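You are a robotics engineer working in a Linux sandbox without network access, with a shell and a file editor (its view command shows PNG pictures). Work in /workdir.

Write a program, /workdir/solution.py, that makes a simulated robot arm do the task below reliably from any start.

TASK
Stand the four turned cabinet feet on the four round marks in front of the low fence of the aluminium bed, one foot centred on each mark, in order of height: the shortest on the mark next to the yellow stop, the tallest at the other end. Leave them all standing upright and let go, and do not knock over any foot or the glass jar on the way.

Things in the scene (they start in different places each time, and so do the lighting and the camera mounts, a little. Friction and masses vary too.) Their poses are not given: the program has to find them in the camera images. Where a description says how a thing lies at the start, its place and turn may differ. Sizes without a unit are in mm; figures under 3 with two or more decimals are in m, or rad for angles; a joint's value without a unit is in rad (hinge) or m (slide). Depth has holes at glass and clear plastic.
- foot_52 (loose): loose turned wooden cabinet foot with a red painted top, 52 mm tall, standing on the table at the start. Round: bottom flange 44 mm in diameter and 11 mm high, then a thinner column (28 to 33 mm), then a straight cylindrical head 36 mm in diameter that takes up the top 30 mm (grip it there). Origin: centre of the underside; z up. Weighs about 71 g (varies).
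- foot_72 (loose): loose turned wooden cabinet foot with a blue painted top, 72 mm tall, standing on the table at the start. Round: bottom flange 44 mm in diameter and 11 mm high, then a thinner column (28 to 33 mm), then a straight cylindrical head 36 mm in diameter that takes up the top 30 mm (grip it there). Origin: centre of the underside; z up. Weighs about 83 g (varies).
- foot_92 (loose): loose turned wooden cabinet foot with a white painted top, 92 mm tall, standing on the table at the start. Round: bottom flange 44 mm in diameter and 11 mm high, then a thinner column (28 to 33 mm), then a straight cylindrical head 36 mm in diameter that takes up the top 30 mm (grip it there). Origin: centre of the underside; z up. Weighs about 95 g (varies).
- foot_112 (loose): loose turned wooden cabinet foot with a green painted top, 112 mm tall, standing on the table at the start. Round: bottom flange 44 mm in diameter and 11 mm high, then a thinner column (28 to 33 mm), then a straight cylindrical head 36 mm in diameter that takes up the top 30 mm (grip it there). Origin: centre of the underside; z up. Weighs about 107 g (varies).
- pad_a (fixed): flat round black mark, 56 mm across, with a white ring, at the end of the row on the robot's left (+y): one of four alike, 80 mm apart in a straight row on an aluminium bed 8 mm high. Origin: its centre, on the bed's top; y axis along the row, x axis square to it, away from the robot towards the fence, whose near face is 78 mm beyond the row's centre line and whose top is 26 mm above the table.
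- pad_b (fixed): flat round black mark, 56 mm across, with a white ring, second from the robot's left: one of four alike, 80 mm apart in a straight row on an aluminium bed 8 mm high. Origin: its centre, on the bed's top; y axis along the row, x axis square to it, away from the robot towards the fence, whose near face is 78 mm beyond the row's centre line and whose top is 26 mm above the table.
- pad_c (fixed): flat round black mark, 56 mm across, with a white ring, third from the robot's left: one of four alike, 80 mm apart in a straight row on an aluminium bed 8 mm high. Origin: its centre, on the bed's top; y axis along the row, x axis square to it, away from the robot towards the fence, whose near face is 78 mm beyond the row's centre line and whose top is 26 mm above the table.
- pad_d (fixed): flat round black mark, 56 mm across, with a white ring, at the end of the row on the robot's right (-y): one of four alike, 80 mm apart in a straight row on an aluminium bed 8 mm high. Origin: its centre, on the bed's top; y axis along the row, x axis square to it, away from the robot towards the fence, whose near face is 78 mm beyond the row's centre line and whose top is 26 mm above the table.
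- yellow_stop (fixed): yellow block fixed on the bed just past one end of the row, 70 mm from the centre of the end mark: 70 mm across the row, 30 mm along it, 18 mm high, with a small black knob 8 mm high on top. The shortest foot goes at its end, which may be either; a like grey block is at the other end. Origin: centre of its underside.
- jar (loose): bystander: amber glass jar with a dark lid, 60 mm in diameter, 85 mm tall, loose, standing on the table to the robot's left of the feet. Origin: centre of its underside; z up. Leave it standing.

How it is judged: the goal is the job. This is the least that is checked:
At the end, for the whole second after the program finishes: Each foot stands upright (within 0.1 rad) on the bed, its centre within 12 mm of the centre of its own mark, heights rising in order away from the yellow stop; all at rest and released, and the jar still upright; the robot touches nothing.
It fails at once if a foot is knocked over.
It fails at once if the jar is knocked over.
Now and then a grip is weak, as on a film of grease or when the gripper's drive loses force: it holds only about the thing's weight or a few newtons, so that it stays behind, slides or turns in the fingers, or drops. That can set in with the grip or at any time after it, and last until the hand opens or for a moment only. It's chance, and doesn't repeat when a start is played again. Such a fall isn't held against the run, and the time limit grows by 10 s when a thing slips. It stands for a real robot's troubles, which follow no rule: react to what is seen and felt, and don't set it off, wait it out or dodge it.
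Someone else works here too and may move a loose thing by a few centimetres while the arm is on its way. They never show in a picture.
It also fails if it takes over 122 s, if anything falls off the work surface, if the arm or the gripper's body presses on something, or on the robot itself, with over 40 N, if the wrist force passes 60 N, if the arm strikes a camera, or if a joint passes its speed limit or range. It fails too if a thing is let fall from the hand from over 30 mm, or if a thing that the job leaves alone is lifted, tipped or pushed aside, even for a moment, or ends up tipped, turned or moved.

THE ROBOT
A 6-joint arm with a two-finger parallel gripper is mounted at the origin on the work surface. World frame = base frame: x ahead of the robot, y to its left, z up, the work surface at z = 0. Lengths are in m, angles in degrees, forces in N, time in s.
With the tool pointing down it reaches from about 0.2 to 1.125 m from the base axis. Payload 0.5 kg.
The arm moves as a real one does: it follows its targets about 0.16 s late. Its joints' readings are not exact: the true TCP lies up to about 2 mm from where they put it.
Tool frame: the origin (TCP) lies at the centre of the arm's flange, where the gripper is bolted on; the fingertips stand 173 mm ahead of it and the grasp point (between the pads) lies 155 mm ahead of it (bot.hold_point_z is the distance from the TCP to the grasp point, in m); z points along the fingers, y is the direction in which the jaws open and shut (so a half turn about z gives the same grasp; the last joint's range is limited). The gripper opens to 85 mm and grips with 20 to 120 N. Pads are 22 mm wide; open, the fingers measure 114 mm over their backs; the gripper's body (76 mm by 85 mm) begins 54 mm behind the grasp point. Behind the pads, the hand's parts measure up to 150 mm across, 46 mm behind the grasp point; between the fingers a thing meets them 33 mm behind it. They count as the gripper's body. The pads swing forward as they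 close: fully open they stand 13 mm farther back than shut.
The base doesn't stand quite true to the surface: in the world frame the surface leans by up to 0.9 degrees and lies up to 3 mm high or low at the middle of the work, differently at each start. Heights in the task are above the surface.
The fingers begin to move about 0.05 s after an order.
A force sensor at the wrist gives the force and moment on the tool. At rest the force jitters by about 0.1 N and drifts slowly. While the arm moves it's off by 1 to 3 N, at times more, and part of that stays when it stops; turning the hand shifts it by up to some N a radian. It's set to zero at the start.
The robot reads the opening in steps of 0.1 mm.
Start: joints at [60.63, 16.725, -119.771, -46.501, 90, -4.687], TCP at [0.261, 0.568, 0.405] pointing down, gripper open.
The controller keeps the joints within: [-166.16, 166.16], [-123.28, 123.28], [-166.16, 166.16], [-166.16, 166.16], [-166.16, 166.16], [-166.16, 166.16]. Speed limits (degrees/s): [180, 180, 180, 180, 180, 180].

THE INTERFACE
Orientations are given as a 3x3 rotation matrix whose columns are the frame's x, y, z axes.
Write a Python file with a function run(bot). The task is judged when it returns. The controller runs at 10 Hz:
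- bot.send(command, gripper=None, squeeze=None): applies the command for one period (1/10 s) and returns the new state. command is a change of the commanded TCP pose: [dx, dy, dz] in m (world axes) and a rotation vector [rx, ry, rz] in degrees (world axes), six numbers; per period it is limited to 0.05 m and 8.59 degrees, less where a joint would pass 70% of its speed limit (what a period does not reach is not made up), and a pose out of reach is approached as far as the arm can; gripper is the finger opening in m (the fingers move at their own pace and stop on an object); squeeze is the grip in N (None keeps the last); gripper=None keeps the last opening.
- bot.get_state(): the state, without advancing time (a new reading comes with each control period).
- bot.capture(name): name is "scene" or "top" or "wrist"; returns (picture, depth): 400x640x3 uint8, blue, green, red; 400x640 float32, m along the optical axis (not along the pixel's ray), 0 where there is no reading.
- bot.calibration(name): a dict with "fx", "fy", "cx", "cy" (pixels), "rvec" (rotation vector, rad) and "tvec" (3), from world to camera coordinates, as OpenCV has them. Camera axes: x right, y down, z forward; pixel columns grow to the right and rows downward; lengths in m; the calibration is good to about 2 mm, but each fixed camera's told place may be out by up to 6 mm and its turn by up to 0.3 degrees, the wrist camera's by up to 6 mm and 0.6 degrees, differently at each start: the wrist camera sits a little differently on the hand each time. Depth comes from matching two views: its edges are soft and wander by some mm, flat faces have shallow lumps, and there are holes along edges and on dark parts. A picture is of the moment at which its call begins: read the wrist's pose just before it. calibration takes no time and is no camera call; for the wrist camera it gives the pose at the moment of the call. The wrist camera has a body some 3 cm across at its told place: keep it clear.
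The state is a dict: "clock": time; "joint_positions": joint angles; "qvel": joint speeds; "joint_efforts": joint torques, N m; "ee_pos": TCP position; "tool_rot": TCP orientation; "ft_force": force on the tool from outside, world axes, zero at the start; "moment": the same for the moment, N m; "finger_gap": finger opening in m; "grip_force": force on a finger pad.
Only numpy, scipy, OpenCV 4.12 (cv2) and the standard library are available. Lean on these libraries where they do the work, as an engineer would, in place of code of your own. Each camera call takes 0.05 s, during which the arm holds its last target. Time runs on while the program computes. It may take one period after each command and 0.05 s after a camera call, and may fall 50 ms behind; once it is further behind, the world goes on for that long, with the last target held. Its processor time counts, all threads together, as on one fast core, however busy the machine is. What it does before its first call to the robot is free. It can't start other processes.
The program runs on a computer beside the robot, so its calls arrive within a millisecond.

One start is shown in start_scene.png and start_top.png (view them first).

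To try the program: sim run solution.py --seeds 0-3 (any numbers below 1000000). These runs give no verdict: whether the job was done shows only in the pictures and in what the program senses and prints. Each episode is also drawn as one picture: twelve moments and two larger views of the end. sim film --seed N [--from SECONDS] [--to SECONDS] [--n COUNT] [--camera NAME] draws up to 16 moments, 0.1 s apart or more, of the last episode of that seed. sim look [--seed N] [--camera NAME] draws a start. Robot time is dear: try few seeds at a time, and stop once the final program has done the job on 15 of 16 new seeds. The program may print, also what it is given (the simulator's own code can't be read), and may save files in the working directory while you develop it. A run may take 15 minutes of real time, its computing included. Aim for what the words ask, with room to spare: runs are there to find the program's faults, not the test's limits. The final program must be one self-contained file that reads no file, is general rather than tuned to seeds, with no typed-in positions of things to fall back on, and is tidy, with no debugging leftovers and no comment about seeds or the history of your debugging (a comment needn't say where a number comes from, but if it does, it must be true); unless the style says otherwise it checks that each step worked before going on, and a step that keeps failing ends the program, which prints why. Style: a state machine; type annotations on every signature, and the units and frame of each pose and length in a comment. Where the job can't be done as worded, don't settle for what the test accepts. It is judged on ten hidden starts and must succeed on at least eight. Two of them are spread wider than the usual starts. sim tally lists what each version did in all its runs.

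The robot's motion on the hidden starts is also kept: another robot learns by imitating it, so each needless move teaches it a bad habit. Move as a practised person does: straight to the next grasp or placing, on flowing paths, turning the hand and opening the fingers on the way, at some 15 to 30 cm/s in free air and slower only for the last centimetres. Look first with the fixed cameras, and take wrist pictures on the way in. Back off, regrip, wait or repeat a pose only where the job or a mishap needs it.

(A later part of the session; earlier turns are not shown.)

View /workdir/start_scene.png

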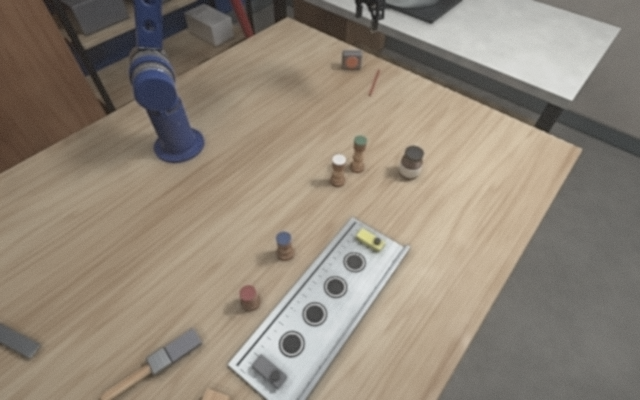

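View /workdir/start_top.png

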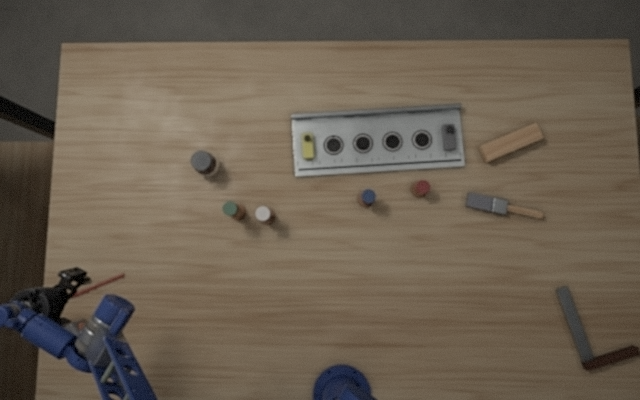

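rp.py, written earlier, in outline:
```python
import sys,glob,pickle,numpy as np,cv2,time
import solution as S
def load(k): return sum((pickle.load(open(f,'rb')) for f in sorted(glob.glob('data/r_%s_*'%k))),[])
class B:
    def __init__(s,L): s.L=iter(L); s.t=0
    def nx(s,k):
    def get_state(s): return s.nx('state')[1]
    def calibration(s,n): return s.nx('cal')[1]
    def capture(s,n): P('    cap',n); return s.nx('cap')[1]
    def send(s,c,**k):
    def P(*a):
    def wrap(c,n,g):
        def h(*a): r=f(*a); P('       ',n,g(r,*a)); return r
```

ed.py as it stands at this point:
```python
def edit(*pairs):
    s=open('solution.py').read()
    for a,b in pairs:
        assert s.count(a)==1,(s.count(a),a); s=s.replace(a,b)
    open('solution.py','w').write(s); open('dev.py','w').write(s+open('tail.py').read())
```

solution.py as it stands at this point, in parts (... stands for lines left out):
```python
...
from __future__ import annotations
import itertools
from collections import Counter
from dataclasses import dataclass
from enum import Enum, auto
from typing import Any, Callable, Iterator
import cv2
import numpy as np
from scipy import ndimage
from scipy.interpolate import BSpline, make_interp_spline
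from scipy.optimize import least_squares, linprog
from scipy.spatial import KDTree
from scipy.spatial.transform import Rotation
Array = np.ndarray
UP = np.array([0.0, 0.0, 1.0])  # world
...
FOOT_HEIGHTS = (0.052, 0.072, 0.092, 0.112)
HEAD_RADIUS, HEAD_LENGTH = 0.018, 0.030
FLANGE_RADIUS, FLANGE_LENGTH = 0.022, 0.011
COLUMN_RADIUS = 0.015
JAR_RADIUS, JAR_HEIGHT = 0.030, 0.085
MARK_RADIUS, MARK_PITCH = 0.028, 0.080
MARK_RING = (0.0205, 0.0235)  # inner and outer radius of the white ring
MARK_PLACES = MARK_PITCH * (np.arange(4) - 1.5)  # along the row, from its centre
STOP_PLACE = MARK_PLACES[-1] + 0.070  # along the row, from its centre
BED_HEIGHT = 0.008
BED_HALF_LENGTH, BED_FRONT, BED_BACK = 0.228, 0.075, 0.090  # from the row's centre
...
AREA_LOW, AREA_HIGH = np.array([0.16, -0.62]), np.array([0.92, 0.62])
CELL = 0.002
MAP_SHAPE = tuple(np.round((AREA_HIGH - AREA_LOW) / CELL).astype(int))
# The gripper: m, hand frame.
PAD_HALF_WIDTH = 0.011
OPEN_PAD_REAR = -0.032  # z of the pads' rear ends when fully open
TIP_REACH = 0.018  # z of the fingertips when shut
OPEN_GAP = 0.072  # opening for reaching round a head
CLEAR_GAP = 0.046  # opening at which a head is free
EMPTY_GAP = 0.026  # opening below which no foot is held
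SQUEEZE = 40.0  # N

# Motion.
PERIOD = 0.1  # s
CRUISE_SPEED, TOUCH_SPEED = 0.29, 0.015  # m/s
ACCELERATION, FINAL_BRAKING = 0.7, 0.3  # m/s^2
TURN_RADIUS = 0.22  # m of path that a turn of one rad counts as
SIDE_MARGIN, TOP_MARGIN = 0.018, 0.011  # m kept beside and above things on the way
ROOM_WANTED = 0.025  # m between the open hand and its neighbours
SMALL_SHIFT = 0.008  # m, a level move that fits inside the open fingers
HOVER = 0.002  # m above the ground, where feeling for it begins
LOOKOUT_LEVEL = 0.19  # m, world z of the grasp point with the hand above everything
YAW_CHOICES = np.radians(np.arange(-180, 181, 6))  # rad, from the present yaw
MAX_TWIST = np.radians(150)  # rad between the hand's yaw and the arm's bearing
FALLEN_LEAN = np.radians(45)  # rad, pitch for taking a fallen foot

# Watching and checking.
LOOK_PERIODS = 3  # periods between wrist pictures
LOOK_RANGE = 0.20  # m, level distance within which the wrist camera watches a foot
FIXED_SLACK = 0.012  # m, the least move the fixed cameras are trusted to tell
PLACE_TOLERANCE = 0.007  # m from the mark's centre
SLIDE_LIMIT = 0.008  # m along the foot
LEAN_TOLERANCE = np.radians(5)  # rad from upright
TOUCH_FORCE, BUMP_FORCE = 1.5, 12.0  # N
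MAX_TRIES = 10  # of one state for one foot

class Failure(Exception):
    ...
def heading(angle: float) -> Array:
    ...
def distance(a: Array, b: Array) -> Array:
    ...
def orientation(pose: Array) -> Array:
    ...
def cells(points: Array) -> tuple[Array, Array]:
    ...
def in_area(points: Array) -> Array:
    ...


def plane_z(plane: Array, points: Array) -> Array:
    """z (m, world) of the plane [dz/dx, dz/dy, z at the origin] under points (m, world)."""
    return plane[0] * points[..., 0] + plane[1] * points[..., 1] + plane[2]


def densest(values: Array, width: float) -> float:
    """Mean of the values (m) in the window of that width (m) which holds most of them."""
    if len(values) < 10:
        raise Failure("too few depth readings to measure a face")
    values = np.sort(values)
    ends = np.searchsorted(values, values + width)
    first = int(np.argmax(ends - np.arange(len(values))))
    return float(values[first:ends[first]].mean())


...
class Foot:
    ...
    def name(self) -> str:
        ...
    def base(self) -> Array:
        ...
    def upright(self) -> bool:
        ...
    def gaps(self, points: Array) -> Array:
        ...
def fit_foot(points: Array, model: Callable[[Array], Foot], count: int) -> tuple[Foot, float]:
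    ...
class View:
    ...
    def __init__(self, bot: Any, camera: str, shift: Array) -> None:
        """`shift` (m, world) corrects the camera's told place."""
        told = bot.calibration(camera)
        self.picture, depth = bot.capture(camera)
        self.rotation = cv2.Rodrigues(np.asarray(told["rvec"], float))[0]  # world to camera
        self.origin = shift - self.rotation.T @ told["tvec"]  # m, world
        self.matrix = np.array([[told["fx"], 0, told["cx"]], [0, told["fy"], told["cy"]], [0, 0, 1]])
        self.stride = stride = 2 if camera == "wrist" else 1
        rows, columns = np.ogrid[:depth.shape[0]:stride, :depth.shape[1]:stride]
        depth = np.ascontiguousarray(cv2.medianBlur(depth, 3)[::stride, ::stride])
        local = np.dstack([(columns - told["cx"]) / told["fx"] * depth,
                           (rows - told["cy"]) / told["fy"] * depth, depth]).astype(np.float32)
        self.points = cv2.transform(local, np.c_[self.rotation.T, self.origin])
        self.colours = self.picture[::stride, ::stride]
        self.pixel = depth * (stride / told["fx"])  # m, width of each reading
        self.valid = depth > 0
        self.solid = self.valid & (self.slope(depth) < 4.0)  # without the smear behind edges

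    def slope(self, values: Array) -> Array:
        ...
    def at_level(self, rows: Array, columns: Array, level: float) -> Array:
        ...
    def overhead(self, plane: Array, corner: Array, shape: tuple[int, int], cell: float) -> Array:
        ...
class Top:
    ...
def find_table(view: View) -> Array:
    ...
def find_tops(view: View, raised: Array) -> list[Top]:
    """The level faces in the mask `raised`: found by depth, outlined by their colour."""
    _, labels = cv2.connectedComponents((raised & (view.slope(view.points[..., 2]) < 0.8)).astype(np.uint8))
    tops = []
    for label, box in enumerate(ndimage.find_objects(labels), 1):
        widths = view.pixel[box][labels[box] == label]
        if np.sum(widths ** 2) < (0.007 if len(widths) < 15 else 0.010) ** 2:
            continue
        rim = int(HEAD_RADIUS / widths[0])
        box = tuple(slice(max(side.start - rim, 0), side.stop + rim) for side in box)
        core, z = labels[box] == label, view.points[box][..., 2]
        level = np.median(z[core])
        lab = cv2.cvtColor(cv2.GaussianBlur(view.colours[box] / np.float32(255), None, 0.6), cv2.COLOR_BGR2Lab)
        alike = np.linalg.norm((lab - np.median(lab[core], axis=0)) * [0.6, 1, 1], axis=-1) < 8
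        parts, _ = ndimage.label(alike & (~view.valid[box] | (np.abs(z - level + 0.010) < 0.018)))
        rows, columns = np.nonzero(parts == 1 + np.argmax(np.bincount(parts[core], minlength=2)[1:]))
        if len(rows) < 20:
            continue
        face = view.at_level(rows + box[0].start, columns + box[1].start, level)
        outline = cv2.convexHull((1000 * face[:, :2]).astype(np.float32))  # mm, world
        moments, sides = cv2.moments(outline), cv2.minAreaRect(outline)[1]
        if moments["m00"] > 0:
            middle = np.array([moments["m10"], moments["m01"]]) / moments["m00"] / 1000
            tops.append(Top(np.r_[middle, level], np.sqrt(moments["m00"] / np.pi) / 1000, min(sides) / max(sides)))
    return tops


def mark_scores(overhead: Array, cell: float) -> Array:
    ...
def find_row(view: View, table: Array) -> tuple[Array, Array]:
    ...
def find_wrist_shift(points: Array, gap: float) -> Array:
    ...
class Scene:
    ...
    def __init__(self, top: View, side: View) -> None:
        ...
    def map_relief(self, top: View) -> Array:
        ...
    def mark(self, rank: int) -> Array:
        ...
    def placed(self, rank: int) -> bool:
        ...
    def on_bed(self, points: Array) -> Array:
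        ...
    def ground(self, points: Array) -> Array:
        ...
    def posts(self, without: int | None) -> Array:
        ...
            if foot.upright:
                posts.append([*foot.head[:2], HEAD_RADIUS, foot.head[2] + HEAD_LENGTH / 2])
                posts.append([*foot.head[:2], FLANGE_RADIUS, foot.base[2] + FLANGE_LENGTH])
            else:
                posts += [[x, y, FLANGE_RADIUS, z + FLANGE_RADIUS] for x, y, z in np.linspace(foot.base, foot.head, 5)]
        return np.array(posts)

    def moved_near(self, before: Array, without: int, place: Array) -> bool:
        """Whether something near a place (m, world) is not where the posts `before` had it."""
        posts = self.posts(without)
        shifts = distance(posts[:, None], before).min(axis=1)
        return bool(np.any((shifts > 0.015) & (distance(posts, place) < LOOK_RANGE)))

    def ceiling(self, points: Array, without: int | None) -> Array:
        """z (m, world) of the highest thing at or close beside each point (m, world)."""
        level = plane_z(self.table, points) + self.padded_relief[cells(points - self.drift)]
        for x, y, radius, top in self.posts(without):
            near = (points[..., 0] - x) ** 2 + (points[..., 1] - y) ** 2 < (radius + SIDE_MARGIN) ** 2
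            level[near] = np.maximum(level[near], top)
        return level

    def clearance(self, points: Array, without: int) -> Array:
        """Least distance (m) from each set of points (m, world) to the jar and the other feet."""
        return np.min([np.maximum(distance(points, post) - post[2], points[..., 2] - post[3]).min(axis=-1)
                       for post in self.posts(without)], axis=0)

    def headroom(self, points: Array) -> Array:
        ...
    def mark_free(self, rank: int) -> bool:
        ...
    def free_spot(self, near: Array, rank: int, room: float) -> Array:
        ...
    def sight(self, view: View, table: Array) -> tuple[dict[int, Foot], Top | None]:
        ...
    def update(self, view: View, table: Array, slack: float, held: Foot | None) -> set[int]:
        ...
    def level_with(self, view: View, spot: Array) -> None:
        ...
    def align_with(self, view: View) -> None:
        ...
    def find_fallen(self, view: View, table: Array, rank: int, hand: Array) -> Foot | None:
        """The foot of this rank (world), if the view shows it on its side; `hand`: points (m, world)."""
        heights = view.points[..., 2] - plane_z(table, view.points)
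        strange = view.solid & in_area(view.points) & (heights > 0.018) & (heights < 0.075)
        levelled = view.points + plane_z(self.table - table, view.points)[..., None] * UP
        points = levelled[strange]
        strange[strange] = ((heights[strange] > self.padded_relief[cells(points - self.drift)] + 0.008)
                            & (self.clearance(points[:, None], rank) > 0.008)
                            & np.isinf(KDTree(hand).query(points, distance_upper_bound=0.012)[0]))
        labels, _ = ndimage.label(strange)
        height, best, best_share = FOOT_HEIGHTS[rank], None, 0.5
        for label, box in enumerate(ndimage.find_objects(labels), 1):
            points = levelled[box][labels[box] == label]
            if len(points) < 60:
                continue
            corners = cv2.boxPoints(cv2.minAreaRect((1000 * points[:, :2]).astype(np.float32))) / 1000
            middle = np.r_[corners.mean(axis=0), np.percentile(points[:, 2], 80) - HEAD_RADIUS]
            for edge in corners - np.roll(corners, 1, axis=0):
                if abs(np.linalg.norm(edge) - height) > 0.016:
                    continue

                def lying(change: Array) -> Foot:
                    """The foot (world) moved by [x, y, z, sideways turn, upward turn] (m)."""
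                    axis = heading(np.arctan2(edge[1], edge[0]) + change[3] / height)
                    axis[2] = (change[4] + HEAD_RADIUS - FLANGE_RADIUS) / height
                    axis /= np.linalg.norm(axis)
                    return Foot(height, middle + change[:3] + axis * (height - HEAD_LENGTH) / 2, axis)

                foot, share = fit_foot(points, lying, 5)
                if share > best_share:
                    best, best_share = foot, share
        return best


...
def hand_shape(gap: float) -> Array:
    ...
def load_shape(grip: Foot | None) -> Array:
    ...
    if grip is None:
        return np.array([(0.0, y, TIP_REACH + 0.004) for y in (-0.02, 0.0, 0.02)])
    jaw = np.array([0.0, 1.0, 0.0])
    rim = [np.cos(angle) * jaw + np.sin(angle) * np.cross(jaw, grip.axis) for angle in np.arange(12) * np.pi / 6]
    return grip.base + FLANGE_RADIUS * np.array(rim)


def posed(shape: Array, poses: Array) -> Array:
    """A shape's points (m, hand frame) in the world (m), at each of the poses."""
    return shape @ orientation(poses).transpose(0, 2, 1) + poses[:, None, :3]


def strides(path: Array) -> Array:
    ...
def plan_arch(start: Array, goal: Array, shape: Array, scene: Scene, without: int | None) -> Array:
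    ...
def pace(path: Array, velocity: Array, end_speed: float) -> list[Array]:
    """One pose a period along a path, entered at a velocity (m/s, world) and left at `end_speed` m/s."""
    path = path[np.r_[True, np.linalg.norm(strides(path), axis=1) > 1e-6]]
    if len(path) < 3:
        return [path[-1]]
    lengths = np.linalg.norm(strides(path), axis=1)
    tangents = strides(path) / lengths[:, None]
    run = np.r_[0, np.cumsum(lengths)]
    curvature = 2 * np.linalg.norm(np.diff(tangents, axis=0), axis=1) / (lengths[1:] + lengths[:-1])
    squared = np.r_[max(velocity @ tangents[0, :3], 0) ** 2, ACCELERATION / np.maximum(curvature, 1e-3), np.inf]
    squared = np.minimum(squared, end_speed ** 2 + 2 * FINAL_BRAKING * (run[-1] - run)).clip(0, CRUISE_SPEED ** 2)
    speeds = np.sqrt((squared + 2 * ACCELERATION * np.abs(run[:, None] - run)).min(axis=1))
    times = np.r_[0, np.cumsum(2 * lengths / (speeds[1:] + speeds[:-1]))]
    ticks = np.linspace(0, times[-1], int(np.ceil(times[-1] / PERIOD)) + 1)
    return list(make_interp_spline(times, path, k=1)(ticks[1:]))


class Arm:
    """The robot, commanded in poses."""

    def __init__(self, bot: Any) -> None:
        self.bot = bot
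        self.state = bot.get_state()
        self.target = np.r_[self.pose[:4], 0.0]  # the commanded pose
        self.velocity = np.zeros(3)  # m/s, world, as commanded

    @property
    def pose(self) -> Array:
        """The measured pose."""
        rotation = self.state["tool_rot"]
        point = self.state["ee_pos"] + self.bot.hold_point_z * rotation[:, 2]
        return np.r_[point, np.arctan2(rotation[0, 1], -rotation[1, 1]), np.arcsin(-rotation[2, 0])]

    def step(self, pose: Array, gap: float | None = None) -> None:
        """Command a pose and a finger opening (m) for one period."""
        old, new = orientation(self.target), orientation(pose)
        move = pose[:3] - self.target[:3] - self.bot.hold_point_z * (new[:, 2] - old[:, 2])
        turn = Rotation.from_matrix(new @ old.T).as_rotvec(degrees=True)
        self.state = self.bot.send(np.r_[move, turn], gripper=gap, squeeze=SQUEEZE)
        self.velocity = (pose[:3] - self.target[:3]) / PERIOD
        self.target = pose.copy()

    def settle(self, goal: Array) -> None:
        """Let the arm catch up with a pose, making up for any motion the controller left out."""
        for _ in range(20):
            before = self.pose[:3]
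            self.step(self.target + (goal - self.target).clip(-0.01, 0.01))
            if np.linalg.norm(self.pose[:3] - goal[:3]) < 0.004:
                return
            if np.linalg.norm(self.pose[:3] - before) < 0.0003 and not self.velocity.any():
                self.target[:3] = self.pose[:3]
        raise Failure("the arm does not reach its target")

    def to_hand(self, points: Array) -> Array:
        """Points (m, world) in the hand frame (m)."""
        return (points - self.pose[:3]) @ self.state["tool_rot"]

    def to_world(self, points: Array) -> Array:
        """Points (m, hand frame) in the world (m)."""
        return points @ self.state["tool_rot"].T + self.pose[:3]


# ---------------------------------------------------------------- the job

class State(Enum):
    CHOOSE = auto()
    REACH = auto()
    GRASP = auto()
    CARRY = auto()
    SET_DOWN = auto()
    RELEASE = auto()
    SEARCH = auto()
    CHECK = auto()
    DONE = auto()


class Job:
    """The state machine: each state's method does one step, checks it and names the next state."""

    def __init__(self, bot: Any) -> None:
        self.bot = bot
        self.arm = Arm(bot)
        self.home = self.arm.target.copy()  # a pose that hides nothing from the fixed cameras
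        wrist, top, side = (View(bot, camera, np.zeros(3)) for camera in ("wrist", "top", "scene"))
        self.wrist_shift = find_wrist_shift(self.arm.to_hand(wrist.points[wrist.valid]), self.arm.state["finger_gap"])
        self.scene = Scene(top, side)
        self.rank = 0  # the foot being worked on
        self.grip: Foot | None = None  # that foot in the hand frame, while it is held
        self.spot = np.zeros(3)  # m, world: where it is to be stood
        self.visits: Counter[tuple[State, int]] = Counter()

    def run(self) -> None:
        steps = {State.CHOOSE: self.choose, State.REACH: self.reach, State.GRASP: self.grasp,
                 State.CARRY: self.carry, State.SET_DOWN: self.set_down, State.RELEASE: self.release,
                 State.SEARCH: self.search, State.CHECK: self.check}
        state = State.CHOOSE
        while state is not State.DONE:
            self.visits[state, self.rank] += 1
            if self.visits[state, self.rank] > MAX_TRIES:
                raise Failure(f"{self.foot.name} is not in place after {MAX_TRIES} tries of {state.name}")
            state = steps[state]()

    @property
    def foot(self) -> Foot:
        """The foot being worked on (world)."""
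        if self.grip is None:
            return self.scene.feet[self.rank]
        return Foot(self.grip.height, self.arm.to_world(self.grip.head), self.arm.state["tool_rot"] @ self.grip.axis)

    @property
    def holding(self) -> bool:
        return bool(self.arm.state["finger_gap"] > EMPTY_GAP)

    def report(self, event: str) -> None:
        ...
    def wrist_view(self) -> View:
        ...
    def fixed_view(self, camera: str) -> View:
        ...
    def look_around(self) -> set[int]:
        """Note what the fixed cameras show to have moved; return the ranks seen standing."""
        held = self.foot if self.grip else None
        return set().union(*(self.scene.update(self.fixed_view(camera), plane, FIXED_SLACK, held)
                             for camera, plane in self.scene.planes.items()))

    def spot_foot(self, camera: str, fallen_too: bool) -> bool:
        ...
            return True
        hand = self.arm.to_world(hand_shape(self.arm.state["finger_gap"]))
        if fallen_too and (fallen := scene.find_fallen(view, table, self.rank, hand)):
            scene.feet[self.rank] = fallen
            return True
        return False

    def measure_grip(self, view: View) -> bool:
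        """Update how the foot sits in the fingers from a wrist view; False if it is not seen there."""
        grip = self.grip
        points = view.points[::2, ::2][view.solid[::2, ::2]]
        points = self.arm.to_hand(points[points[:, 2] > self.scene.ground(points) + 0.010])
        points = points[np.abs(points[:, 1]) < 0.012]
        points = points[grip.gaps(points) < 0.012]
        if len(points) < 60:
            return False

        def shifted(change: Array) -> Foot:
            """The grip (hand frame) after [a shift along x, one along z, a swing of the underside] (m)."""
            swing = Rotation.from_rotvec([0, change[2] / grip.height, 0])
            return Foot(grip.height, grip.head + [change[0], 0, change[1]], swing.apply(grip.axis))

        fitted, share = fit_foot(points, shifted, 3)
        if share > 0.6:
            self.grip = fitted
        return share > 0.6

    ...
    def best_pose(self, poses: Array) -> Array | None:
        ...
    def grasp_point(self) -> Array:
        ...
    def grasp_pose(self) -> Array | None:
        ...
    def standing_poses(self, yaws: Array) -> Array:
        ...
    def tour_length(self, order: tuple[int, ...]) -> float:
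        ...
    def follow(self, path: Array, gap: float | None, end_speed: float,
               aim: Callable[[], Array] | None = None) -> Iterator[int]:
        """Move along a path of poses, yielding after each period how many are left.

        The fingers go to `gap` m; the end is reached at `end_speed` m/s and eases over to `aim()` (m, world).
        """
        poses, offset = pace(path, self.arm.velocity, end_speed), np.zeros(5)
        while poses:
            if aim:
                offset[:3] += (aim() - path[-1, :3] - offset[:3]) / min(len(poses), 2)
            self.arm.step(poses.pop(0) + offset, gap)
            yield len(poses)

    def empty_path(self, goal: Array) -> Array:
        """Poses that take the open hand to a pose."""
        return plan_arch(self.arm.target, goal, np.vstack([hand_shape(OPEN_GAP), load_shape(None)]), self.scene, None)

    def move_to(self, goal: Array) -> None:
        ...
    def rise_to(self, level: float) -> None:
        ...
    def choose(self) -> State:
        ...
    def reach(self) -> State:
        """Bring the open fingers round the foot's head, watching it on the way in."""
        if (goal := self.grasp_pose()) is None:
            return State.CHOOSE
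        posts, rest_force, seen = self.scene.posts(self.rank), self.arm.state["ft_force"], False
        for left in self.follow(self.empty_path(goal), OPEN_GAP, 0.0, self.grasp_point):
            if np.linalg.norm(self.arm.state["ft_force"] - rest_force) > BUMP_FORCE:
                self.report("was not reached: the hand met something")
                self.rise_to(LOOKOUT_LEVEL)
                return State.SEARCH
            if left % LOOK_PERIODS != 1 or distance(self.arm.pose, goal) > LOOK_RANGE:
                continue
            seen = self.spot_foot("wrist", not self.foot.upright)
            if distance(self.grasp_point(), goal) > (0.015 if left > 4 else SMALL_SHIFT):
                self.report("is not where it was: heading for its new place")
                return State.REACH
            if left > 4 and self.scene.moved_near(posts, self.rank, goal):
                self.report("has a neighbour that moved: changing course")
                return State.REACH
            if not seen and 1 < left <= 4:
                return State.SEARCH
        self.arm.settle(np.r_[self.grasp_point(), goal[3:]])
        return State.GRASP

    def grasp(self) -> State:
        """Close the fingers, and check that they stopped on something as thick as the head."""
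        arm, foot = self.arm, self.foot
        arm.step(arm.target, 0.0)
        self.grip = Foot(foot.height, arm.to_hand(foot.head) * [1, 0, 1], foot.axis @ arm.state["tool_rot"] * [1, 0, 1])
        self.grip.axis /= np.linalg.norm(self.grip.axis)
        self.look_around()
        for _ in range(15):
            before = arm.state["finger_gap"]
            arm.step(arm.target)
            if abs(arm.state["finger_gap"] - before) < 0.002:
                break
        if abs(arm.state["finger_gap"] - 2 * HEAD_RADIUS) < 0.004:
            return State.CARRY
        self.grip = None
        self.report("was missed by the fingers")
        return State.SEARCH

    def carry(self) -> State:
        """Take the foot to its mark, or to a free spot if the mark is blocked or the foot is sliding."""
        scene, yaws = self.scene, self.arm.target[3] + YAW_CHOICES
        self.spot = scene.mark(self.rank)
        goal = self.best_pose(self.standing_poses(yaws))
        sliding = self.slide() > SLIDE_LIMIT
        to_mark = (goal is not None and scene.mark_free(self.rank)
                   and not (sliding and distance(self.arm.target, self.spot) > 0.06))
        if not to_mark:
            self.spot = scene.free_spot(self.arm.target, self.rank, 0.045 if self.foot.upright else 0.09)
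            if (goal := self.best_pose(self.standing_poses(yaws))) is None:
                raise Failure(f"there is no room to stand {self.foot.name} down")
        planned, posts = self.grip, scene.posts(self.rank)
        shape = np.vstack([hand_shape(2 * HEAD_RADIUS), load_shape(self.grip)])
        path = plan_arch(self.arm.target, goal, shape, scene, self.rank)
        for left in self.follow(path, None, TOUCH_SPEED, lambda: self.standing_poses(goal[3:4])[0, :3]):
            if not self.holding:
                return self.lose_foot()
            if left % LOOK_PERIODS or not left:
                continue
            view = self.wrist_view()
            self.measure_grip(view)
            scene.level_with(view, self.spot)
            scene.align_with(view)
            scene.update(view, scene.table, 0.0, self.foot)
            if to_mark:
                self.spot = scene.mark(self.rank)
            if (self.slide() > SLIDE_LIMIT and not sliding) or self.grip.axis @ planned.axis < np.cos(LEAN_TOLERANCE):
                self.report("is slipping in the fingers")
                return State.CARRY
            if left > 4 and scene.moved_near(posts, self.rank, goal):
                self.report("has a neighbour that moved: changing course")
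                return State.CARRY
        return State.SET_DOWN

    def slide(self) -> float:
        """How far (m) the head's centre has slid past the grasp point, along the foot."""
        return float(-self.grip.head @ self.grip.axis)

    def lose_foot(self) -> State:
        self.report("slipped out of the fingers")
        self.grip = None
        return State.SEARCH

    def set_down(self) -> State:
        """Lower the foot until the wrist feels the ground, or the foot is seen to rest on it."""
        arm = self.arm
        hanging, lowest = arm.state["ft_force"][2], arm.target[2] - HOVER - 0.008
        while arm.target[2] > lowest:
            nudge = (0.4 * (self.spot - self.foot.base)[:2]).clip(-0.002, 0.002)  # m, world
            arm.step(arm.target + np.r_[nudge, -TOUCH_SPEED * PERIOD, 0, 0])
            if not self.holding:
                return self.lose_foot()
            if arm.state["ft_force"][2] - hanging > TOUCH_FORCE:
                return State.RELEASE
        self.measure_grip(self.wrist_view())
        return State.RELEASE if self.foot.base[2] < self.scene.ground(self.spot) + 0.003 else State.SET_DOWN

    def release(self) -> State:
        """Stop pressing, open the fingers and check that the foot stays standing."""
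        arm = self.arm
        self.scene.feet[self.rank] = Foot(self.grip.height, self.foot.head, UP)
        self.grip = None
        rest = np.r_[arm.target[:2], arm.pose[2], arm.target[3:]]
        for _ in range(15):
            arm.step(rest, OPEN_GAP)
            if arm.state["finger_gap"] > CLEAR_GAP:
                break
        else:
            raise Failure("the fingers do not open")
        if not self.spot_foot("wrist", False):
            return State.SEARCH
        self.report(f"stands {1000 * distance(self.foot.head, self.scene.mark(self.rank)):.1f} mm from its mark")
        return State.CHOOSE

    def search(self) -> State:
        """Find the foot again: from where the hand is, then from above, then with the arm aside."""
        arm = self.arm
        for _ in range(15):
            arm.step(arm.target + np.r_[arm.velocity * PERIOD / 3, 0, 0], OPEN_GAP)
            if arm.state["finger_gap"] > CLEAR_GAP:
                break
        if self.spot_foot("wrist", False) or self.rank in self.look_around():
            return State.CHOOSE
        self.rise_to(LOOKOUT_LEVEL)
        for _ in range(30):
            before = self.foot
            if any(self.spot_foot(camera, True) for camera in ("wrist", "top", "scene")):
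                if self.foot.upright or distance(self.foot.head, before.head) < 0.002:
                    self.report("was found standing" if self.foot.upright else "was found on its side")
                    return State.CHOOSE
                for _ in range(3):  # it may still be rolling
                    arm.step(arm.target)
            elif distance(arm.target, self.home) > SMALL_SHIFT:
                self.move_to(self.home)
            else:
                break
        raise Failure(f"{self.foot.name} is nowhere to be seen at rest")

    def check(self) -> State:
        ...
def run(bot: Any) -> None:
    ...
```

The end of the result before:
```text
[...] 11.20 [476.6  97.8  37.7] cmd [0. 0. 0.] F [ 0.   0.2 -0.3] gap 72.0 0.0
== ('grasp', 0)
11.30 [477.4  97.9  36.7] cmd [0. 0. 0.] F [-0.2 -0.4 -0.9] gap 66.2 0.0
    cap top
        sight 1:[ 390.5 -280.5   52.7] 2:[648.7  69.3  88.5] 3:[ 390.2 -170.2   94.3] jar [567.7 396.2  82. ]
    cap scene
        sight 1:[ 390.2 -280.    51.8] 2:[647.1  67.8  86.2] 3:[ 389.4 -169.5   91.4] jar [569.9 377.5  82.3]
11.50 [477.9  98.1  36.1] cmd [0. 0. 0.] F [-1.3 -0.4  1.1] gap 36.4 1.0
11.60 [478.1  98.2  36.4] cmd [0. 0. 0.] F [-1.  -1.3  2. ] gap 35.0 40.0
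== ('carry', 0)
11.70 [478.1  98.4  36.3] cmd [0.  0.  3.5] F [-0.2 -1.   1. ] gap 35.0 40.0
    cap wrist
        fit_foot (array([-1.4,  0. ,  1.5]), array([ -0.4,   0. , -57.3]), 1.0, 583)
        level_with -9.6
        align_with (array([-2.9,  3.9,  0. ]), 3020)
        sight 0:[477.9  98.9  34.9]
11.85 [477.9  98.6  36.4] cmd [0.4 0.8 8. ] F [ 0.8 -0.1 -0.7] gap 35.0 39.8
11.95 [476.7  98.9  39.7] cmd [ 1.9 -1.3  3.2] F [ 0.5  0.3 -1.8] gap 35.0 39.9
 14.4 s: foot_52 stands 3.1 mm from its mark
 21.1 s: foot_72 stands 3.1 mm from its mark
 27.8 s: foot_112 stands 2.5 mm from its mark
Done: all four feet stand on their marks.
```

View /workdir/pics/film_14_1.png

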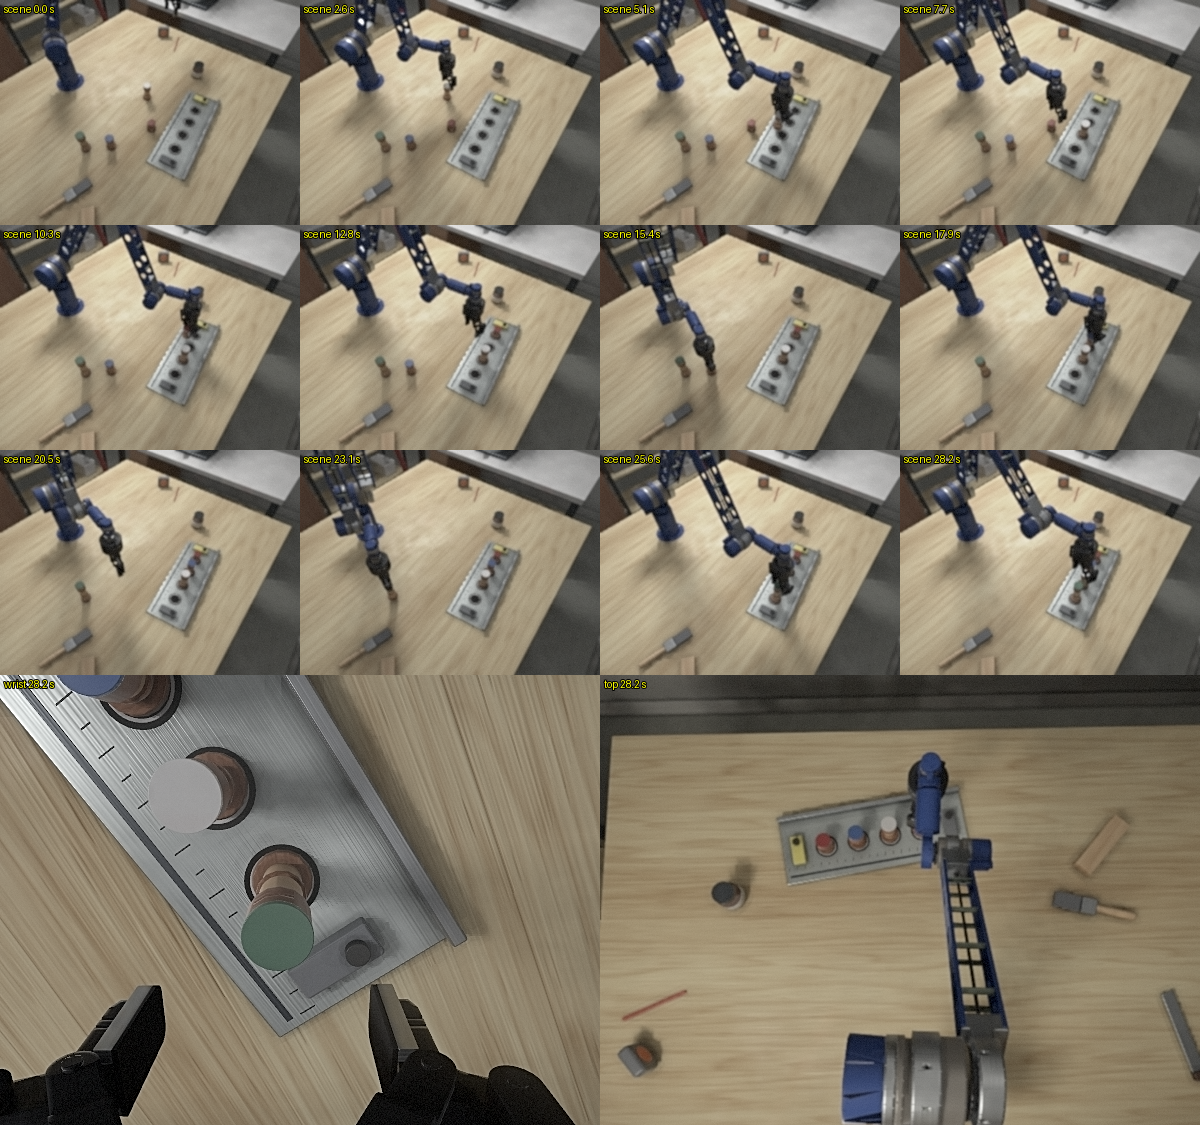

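```bash
cd /workdir; cat > t3.py <<'E'
import rp; from rp import *
rp.P=lambda *a:None
ims=[]
f=S.Job.wrist_view
def g(j):
    v=f(j); t=j.arm.state['clock']
    if any(abs(t-x)<.06 for x in T):
        im=v.picture.copy()
        def ring(c,r,col):
            P=np.array([c+r*S.heading(a) for a in np.linspace(0,6.3,40)]); u=(P-v.origin)@v.rotation.T@v.matrix.T
            cv2.polylines(im,[(u[:,:2]/u[:,2:]).round().astype('i4')],True,col)
        for ft in j.scene.sight(v,j.scene.table)[0].values(): ring(ft.head+S.UP*.015,.018,(0,0,255))
        if j.grip: ring(j.foot.head+S.UP*.015,.018,(0,255,0)); ring(j.foot.base,.022,(0,255,0))
        for k in range(4): ring(j.scene.mark(k),.028,(255,255,0))
        ims.append(im)
    return v
S.Job.wrist_view=g
for k,T in(('0.07194',(8.4,8.75,10.75,11.7)),('0.07292',(9.4,9.75))):
    S.run(B(load(k)))
cv2.imwrite('a.png',np.vstack([np.hstack(ims[i:i+2]) for i in range(0,6,2)]))
E
python3 t3.py >/dev/null
```

View /workdir/a.png

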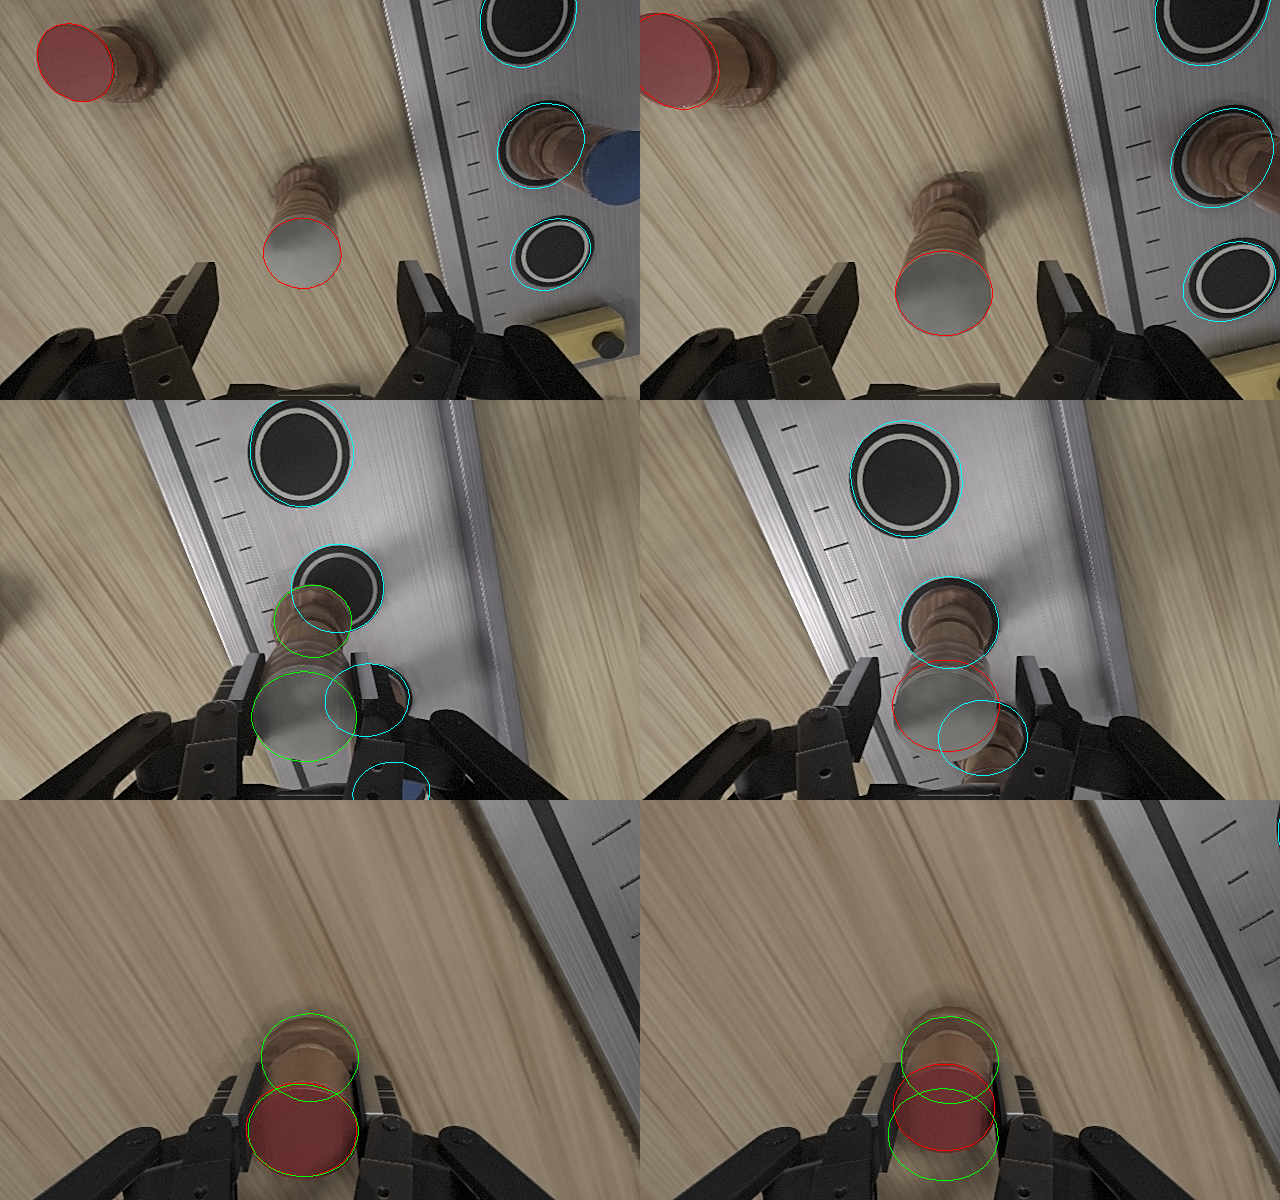

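```bash
cd /workdir; cat > t4.py <<'E'
import rp; from rp import *
from scipy import ndimage
rp.P=lambda *a:None
R=[];G=[]
f=S.Job.wrist_view
def g(j):
    v=f(j); T=j.arm.state['tool_rot']
    for k,ft in j.scene.sight(v,j.scene.table)[0].items():
        top=ft.head+S.UP*.015
        if j.grip and S.distance(ft.head,j.foot.head)<.01:
            if j.rank!=2: G.append((j.foot.head+S.UP*0-ft.head)@T*1e3)
            continue
        m=v.valid&(S.distance(v.points,top)<.03)&(abs(v.points[...,2]-top[2])<.003)
        m=cv2.morphologyEx(m.astype('u1'),cv2.MORPH_OPEN,np.ones((3,3)))
        P=v.at_level(*np.nonzero(m),top[2]); h=cv2.convexHull((P[:,:2]*1e3).astype('f4')); M=cv2.moments(h); s=cv2.minAreaRect(h)[1]
        c=np.array([M['m10'],M['m01'],0])/M['m00']; d=(c-top*1e3)*[1,1,0]
        R.append([k,np.linalg.norm(top-v.origin)*1e3,*(d@T)[:2],np.sqrt(M['m00']/np.pi),100*min(s)/max(s)])
    return v
S.Job.wrist_view=g
for k in('0.07194','0.07292','0.08310','0.06189','0.05190'):
    G.clear(); S.print=lambda *a:None; S.run(B(load(k))); print('grip-colour',np.median(G,0))
R=np.array(R)
for k in range(4):
  for n,m in(('near',R[:,1]<190),('far',R[:,1]>=190)):
    r=R[(R[:,0]==k)&m][:,2:]; print(k,n,len(r),r.mean(0),r.std(0),r.min(0),r.max(0))
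E
python3 t4.py
```

```text
grip-colour [-1.2 -0.5 -0. ]
grip-colour [-1.4  0.1  0. ]
grip-colour [-2.9 -0.5 -0. ]
grip-colour [-1.5 -0.7 -0. ]
grip-colour [-1.6 -0.8  0. ]
0 near 25 [ 0.1 -1.1 18.1 93.1] [0.5 1.5 1.  5.8] [-0.8 -4.9 17.2 77.8] [ 1.4 -0.  20.8 99.9]
0 far 30 [ 0.1 -0.1 17.1 92.5] [0.3 0.6 0.8 5.1] [-0.5 -1.3 13.5 78. ] [ 0.9  1.3 18.  99.9]
1 near 30 [ 0.3 -0.7 17.9 95. ] [0.5 1.2 0.8 5.3] [-1.4 -4.5 17.1 77.3] [  1.8   0.5  20.3 100. ]
1 far 25 [ 0.3 -0.5 17.3 92.6] [0.4 0.5 0.3 5.4] [-0.2 -1.4 16.6 75.3] [ 1.4  0.5 18.  99.9]
2 near 35 [ 0.1 -0.4 17.8 93.6] [0.7 1.4 1.  5.5] [-2.  -4.3 16.9 77.8] [ 1.4  2.8 20.7 99.9]
2 far 17 [ 0.6  0.1 16.6 93.5] [0.5 0.7 1.4 8.9] [-0.2 -1.4 11.8 60.2] [ 1.5  1.  17.6 99.7]
3 near 17 [ 0.3 -0.7 18.1 93.1] [0.4 1.6 1.  4.7] [-0.5 -4.6 17.2 80.6] [ 1.4  2.5 20.6 99.2]
3 far 11 [ 0.6 -0.1 17.2 96. ] [0.4 0.2 0.3 2.2] [ 0.1 -0.6 16.6 91.7] [ 1.5  0.2 17.9 99.9]
```

```bash
cd /workdir; python3 - <<'E'
from ed import edit
s=open('solution.py').read()
def between(a,b): i=s.index(a); return s[i:s.index(b,i)]
edit(
('''"""The level faces in the mask `raised`: found by depth, outlined by their colour."""''',
 '''"""The level faces in the mask `raised`: outlined by depth, or by colour where depth is too coarse."""'''),
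(between("        lab = cv2.cvtColor(cv2.Gauss","        outline = cv2.convexHull((1000 * face"),
'''        if np.median(view.depth[box][core]) < FINE_RANGE:
            alike = view.valid[box] & (np.abs(z - level) < 0.003)
            alike = ndimage.binary_opening(ndimage.binary_fill_holes(alike), iterations=3)
        else:
            colours = cv2.GaussianBlur(view.colours[box] / np.float32(255), None, 0.6)
            lab = cv2.cvtColor(colours, cv2.COLOR_BGR2Lab)
            alike = np.linalg.norm((lab - np.median(lab[core], axis=0)) * [0.6, 1, 1], axis=-1) < 8
            alike &= ~view.valid[box] | (np.abs(z - level + 0.010) < 0.018)
        parts, _ = ndimage.label(alike)
        inside = np.argwhere(parts == 1 + np.argmax(np.bincount(parts[core], minlength=2)[1:]))
        inside += [box[0].start, box[1].start]
        if len(inside) < 20 or inside.min() < 2 or np.any(inside + 3 > labels.shape):
            continue  # too small, or cut by the picture's edge
        face = view.at_level(*inside.T, level)
'''),
("        self.valid = depth > 0\n","        self.depth = depth  # m, along the optical axis\n        self.valid = depth > 0\n"),
("FIXED_SLACK = ","FINE_RANGE = 0.5  # m from a camera, within which depth shows a foot's outline\nFIXED_SLACK = "),
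("SQUEEZE = 40.0  # N\n","SQUEEZE, WEAK_GRIP = 40.0, 15.0  # N on a pad: as ordered, and where the grip is failing\n"),
(between("    def moved_near(","    def ceiling("),""),
('''    def measure_grip(self, view: View) -> bool:
        """Update how the foot sits in the fingers from a wrist view; False if it is not seen there."""''',
'''    def measure_grip(self, view: View) -> None:
        """Update how the foot sits in the fingers, if a wrist view shows that it has moved in them."""'''),
("""        if len(points) < 60:
            return False
""","""        if len(points) < 60:
            return
"""),
("""        if share > 0.6:
            self.grip = fitted
        return share > 0.6
""","""        moved = np.linalg.norm(fitted.head - grip.head) > 0.004 or fitted.axis @ grip.axis < np.cos(LEAN_TOLERANCE)
        if share > 0.6 and moved:
            self.grip = fitted

    def way_blocked(self, ahead: list[Array], shape: Array, planned: Array) -> bool:
        \"\"\"Whether a thing has left the `planned` posts (m, world) for the way of the poses ahead.

        Where the shape (m, hand frame) is about to pass close to something, the scene camera looks too.
        \"\"\"
        if not ahead:
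            return False
        scene, points = self.scene, posed(shape, np.array(ahead))
        if len(ahead) % 6 == 2 and len(ahead) > 6 and scene.clearance(points[:10], self.rank).min() < 0.05:
            scene.update(self.fixed_view("scene"), scene.planes["scene"], FIXED_SLACK, self.held)
        posts = scene.posts(self.rank)
        moved = posts[distance(posts[:, None], planned).min(axis=1) > FIXED_SLACK]
        return len(moved) > 0 and bool(post_gaps(points, moved).min() < TOP_MARGIN)
"""),
("""        return np.min([np.maximum(distance(points, post) - post[2], points[..., 2] - post[3]).min(axis=-1)
                       for post in self.posts(without)], axis=0)
""","        return post_gaps(points, self.posts(without))\n"),
("def densest(",'''def post_gaps(points: Array, posts: Array) -> Array:
    """Least distance (m) from each set of points to upright cylinders [x, y, radius, top z] (m, world)."""
    return np.min([np.maximum(distance(points, post) - post[2], points[..., 2] - post[3]).min(axis=-1)
                   for post in posts], axis=0)


def densest('''),
("""    @property
    def holding(""",'''    @property
    def held(self) -> Foot | None:
        """The foot in the hand (world), if any."""
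        return self.foot if self.grip else None

    @property
    def slipping(self) -> bool:
        """Whether the grip feels weak or the head has slid towards the fingertips."""
        return bool(self.arm.state["grip_force"] < WEAK_GRIP or -self.grip.head @ self.grip.axis > SLIDE_LIMIT)

    @property
    def holding('''),
("        held = self.foot if self.grip else None\n",""),
("plane, FIXED_SLACK, held)","plane, FIXED_SLACK, self.held)"),
("-> Iterator[int]:","-> Iterator[list[Array]]:"),
("after each period how many are left.","after each period the poses still ahead."),
("yield len(poses)","yield poses"),
("def posed(",'''OPEN_HAND = np.vstack([hand_shape(OPEN_GAP), load_shape(None)])  # m, hand frame


def posed('''),
("np.vstack([hand_shape(OPEN_GAP), load_shape(None)]), self.scene","OPEN_HAND, self.scene"),
("    def settle(",'''    def brake(self) -> None:
        """Come to a stop along the present direction."""
        while (speed := np.linalg.norm(self.velocity)) > HARD_BRAKING * PERIOD:
            self.step(self.target + np.r_[self.velocity * (1 - HARD_BRAKING * PERIOD / speed) * PERIOD, 0, 0])

    def open_fingers(self, pose: Array) -> None:
        """Hold a pose while the fingers open clear of a foot's head."""
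        for _ in range(15):
            self.step(pose, OPEN_GAP)
            if self.state["finger_gap"] > CLEAR_GAP:
                return
        raise Failure("the fingers do not open")

    def settle('''),
("ACCELERATION, FINAL_BRAKING = 0.7, 0.3","ACCELERATION, FINAL_BRAKING, HARD_BRAKING = 0.7, 0.3, 1.3"),
(between("        for left in self.follow(self.empty_path(goal), OPEN_GAP, 0.0, self.grasp_point)","        self.arm.settle("),
'''        for ahead in self.follow(self.empty_path(goal), OPEN_GAP, 0.0, self.grasp_point):
            if np.linalg.norm(self.arm.state["ft_force"] - rest_force) > BUMP_FORCE:
                self.report("was not reached: the hand met something")
                self.rise_to(LOOKOUT_LEVEL)
                return State.SEARCH
            aim, closing_in = self.grasp_point(), len(ahead) <= LOOK_PERIODS + 1
            if len(ahead) % LOOK_PERIODS == 1 and distance(self.arm.pose, goal) < LOOK_RANGE:
                if not self.spot_foot("wrist", not self.foot.upright) and len(ahead) == LOOK_PERIODS + 1:
                    self.report("is not under the hand")
                    return State.SEARCH
            if self.way_blocked(ahead, OPEN_HAND, posts):
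                self.report("has a neighbour that moved: changing course")
                return State.REACH
            if distance(self.grasp_point(), aim) > SMALL_SHIFT * (1.5 if closing_in else 2):
                self.report("is not where it was: heading for its new place")
                return State.REACH
'''),
('posts, rest_force, seen = self.scene.posts(self.rank), self.arm.state["ft_force"], False','posts, rest_force = self.scene.posts(self.rank), self.arm.state["ft_force"]'),
("        sliding = self.slide() > SLIDE_LIMIT\n","        sliding = self.slipping\n"),
("        if not to_mark:\n","        if not to_mark:\n            self.arm.brake()\n"),
(between("        for left in self.follow(path, None","    def lose_foot"),
'''        for ahead in self.follow(path, None, TOUCH_SPEED, lambda: self.standing_poses(goal[3:4])[0, :3]):
            if not self.holding:
                return self.lose_foot()
            if ahead and len(ahead) % LOOK_PERIODS == 0:
                view = self.wrist_view()
                self.measure_grip(view)
                scene.level_with(view, self.spot)
                scene.align_with(view)
                scene.update(view, scene.table, 0.0, self.held)
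                if to_mark:
                    self.spot = scene.mark(self.rank)
            if (self.slipping and not sliding) or self.grip.axis @ planned.axis < np.cos(LEAN_TOLERANCE):
                self.report("is slipping in the fingers")
                return State.CARRY
            if self.way_blocked(ahead, shape, posts):
                self.report("has a neighbour that moved: changing course")
                return State.CARRY
            if (distance(self.foot.base, self.spot) < SMALL_SHIFT
                    and self.arm.state["ft_force"][2] - self.free_force > BUMP_FORCE / 2):
                return State.RELEASE  # it has met the ground early
        return State.SET_DOWN

'''),
("        self.visits: Counter","        self.free_force = 0.0  # N, world z: on the wrist just before the grasp\n        self.visits: Counter"),
("        arm.step(arm.target, 0.0)\n",'        self.free_force = arm.state["ft_force"][2]\n        arm.step(arm.target, 0.0)\n'),
("            self.arm.brake()\n            self.spot","            self.arm.brake()\n            self.measure_grip(self.wrist_view())\n            self.spot"),
("(self.spot - self.foot.base)[:2]","(self.spot - self.foot.head)[:2]"),
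('hanging, lowest = arm.state["ft_force"][2], arm.target[2] - HOVER - 0.008','hanging = min(arm.state["ft_force"][2], self.free_force + 3.0)  # N, world z\n        lowest = arm.target[2] - HOVER - 0.008  # m, world z'),
(between("        rest = np.r_[arm.target[:2]",'        if not self.spot_foot("wrist", False):'),"        arm.open_fingers(np.r_[arm.target[:2], arm.pose[2], arm.target[3:]])\n"),
(between("        for _ in range(15):\n            arm.step(arm.target + np.r_[arm.velocity",'        if self.spot_foot("wrist", False) or'),"        arm.brake()\n        arm.open_fingers(arm.target)\n"),
)
E
rm data/r_*; sim run dev.py --seeds 4-9
```

```text
seed 4: ran (30.05 s, 0.2 s of it while the program computed)
  peaks (forces smoothed over 0.04 s; joint_speed as a share of its limit): {'wrist_N': 6.73, 'joint_speed': 0.19}
  printed:
      6.9 s: foot_72 stands 2.2 mm from its mark
     12.2 s: foot_92 stands 2.1 mm from its mark
     18.4 s: foot_52 stands 2.0 mm from its mark
     21.8 s: foot_112 is slipping in the fingers
     23.1 s: foot_112 stands 413.3 mm from its mark
     27.4 s: foot_112 stands 2.1 mm from its mark
    Done: all four feet stand on their marks.
    log 0.07194 end 28.6
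seed 5: ran (30.91 s, 0.11 s of it while the program computed)
  peaks (forces smoothed over 0.04 s; joint_speed as a share of its limit): {'wrist_N': 9.12, 'joint_speed': 0.22}
  printed:
      6.2 s: foot_52 stands 2.1 mm from its mark
      9.8 s: foot_72 is slipping in the fingers
     11.1 s: foot_72 stands 374.0 mm from its mark
     15.3 s: foot_72 stands 0.9 mm from its mark
     21.9 s: foot_112 stands 3.3 mm from its mark
     28.3 s: foot_92 stands 2.8 mm from its mark
    Done: all four feet stand on their marks.
    log 0.06947 end 29.5
seed 6: ran (27.54 s, 0.14 s of it while the program computed)
  peaks (forces smoothed over 0.04 s; joint_speed as a share of its limit): {'wrist_N': 7.3, 'joint_speed': 0.18}
  printed:
      6.8 s: foot_92 stands 2.3 mm from its mark
     12.3 s: foot_52 stands 2.4 mm from its mark
     18.9 s: foot_112 stands 1.7 mm from its mark
     24.8 s: foot_72 stands 2.4 mm from its mark
    Done: all four feet stand on their marks.
    log 0.04958 end 26.1
seed 7: ran (27.22 s, 0.07 s of it while the program computed)
  peaks (forces smoothed over 0.04 s; joint_speed as a share of its limit): {'wrist_N': 6.49, 'joint_speed': 0.19}
  printed:
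      7.2 s: foot_112 stands 2.0 mm from its mark
     13.2 s: foot_92 stands 2.2 mm from its mark
     18.9 s: foot_72 stands 2.4 mm from its mark
     24.4 s: foot_52 stands 2.2 mm from its mark
    Done: all four feet stand on their marks.
    log 0.06758 end 25.9
seed 8: ran (28.27 s, 0.07 s of it while the program computed)
  peaks (forces smoothed over 0.04 s; joint_speed as a share of its limit): {'wrist_N': 6.5, 'joint_speed': 0.38}; upsets: ['foot_52 was moved 16 mm at 5.5 s']
  printed:
      7.4 s: foot_92 stands 2.8 mm from its mark
     14.4 s: foot_112 stands 1.9 mm from its mark
     20.0 s: foot_72 stands 3.1 mm from its mark
     25.5 s: foot_52 stands 2.5 mm from its mark
    Done: all four feet stand on their marks.
    log 0.03911 end 26.9
seed 9: ran (47.28 s, 0.12 s of it while the program computed)
  peaks (forces smoothed over 0.04 s; joint_speed as a share of its limit): {'wrist_N': 9.94, 'joint_speed': 0.39}; upsets: ['foot_52 was moved 22 mm at 1.5 s']
  printed:
      1.9 s: foot_52 is not where it was: heading for its new place
      6.9 s: foot_52 stands 2.7 mm from its mark
     12.2 s: foot_72 is slipping in the fingers
     12.9 s: foot_72 stands 2.9 mm from its mark
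     19.5 s: foot_92 stands 2.4 mm from its mark
     26.0 s: foot_112 stands 2.5 mm from its mark
     28.1 s: foot_72 is not where it was: heading for its new place
     34.8 s: foot_72 stands 32.2 mm from its mark
     36.0 s: foot_92 is not where it was: heading for its new place
     40.3 s: foot_92 stands 2.6 mm from its mark
     44.5 s: foot_72 stands 0.2 mm from its mark
    Done: all four feet stand on their marks.
    log 0.07938 end 45.9
seed 4 drawn, picture: /workdir/pics/film_20_4.png
seed 5 drawn, picture: /workdir/pics/film_20_5.png
seed 6 drawn, picture: /workdir/pics/film_20_6.png
seed 7 drawn, picture: /workdir/pics/film_20_7.png
seed 8 drawn, picture: /workdir/pics/film_20_8.png
seed 9 drawn, picture: /workdir/pics/film_20_9.png
6 run
```

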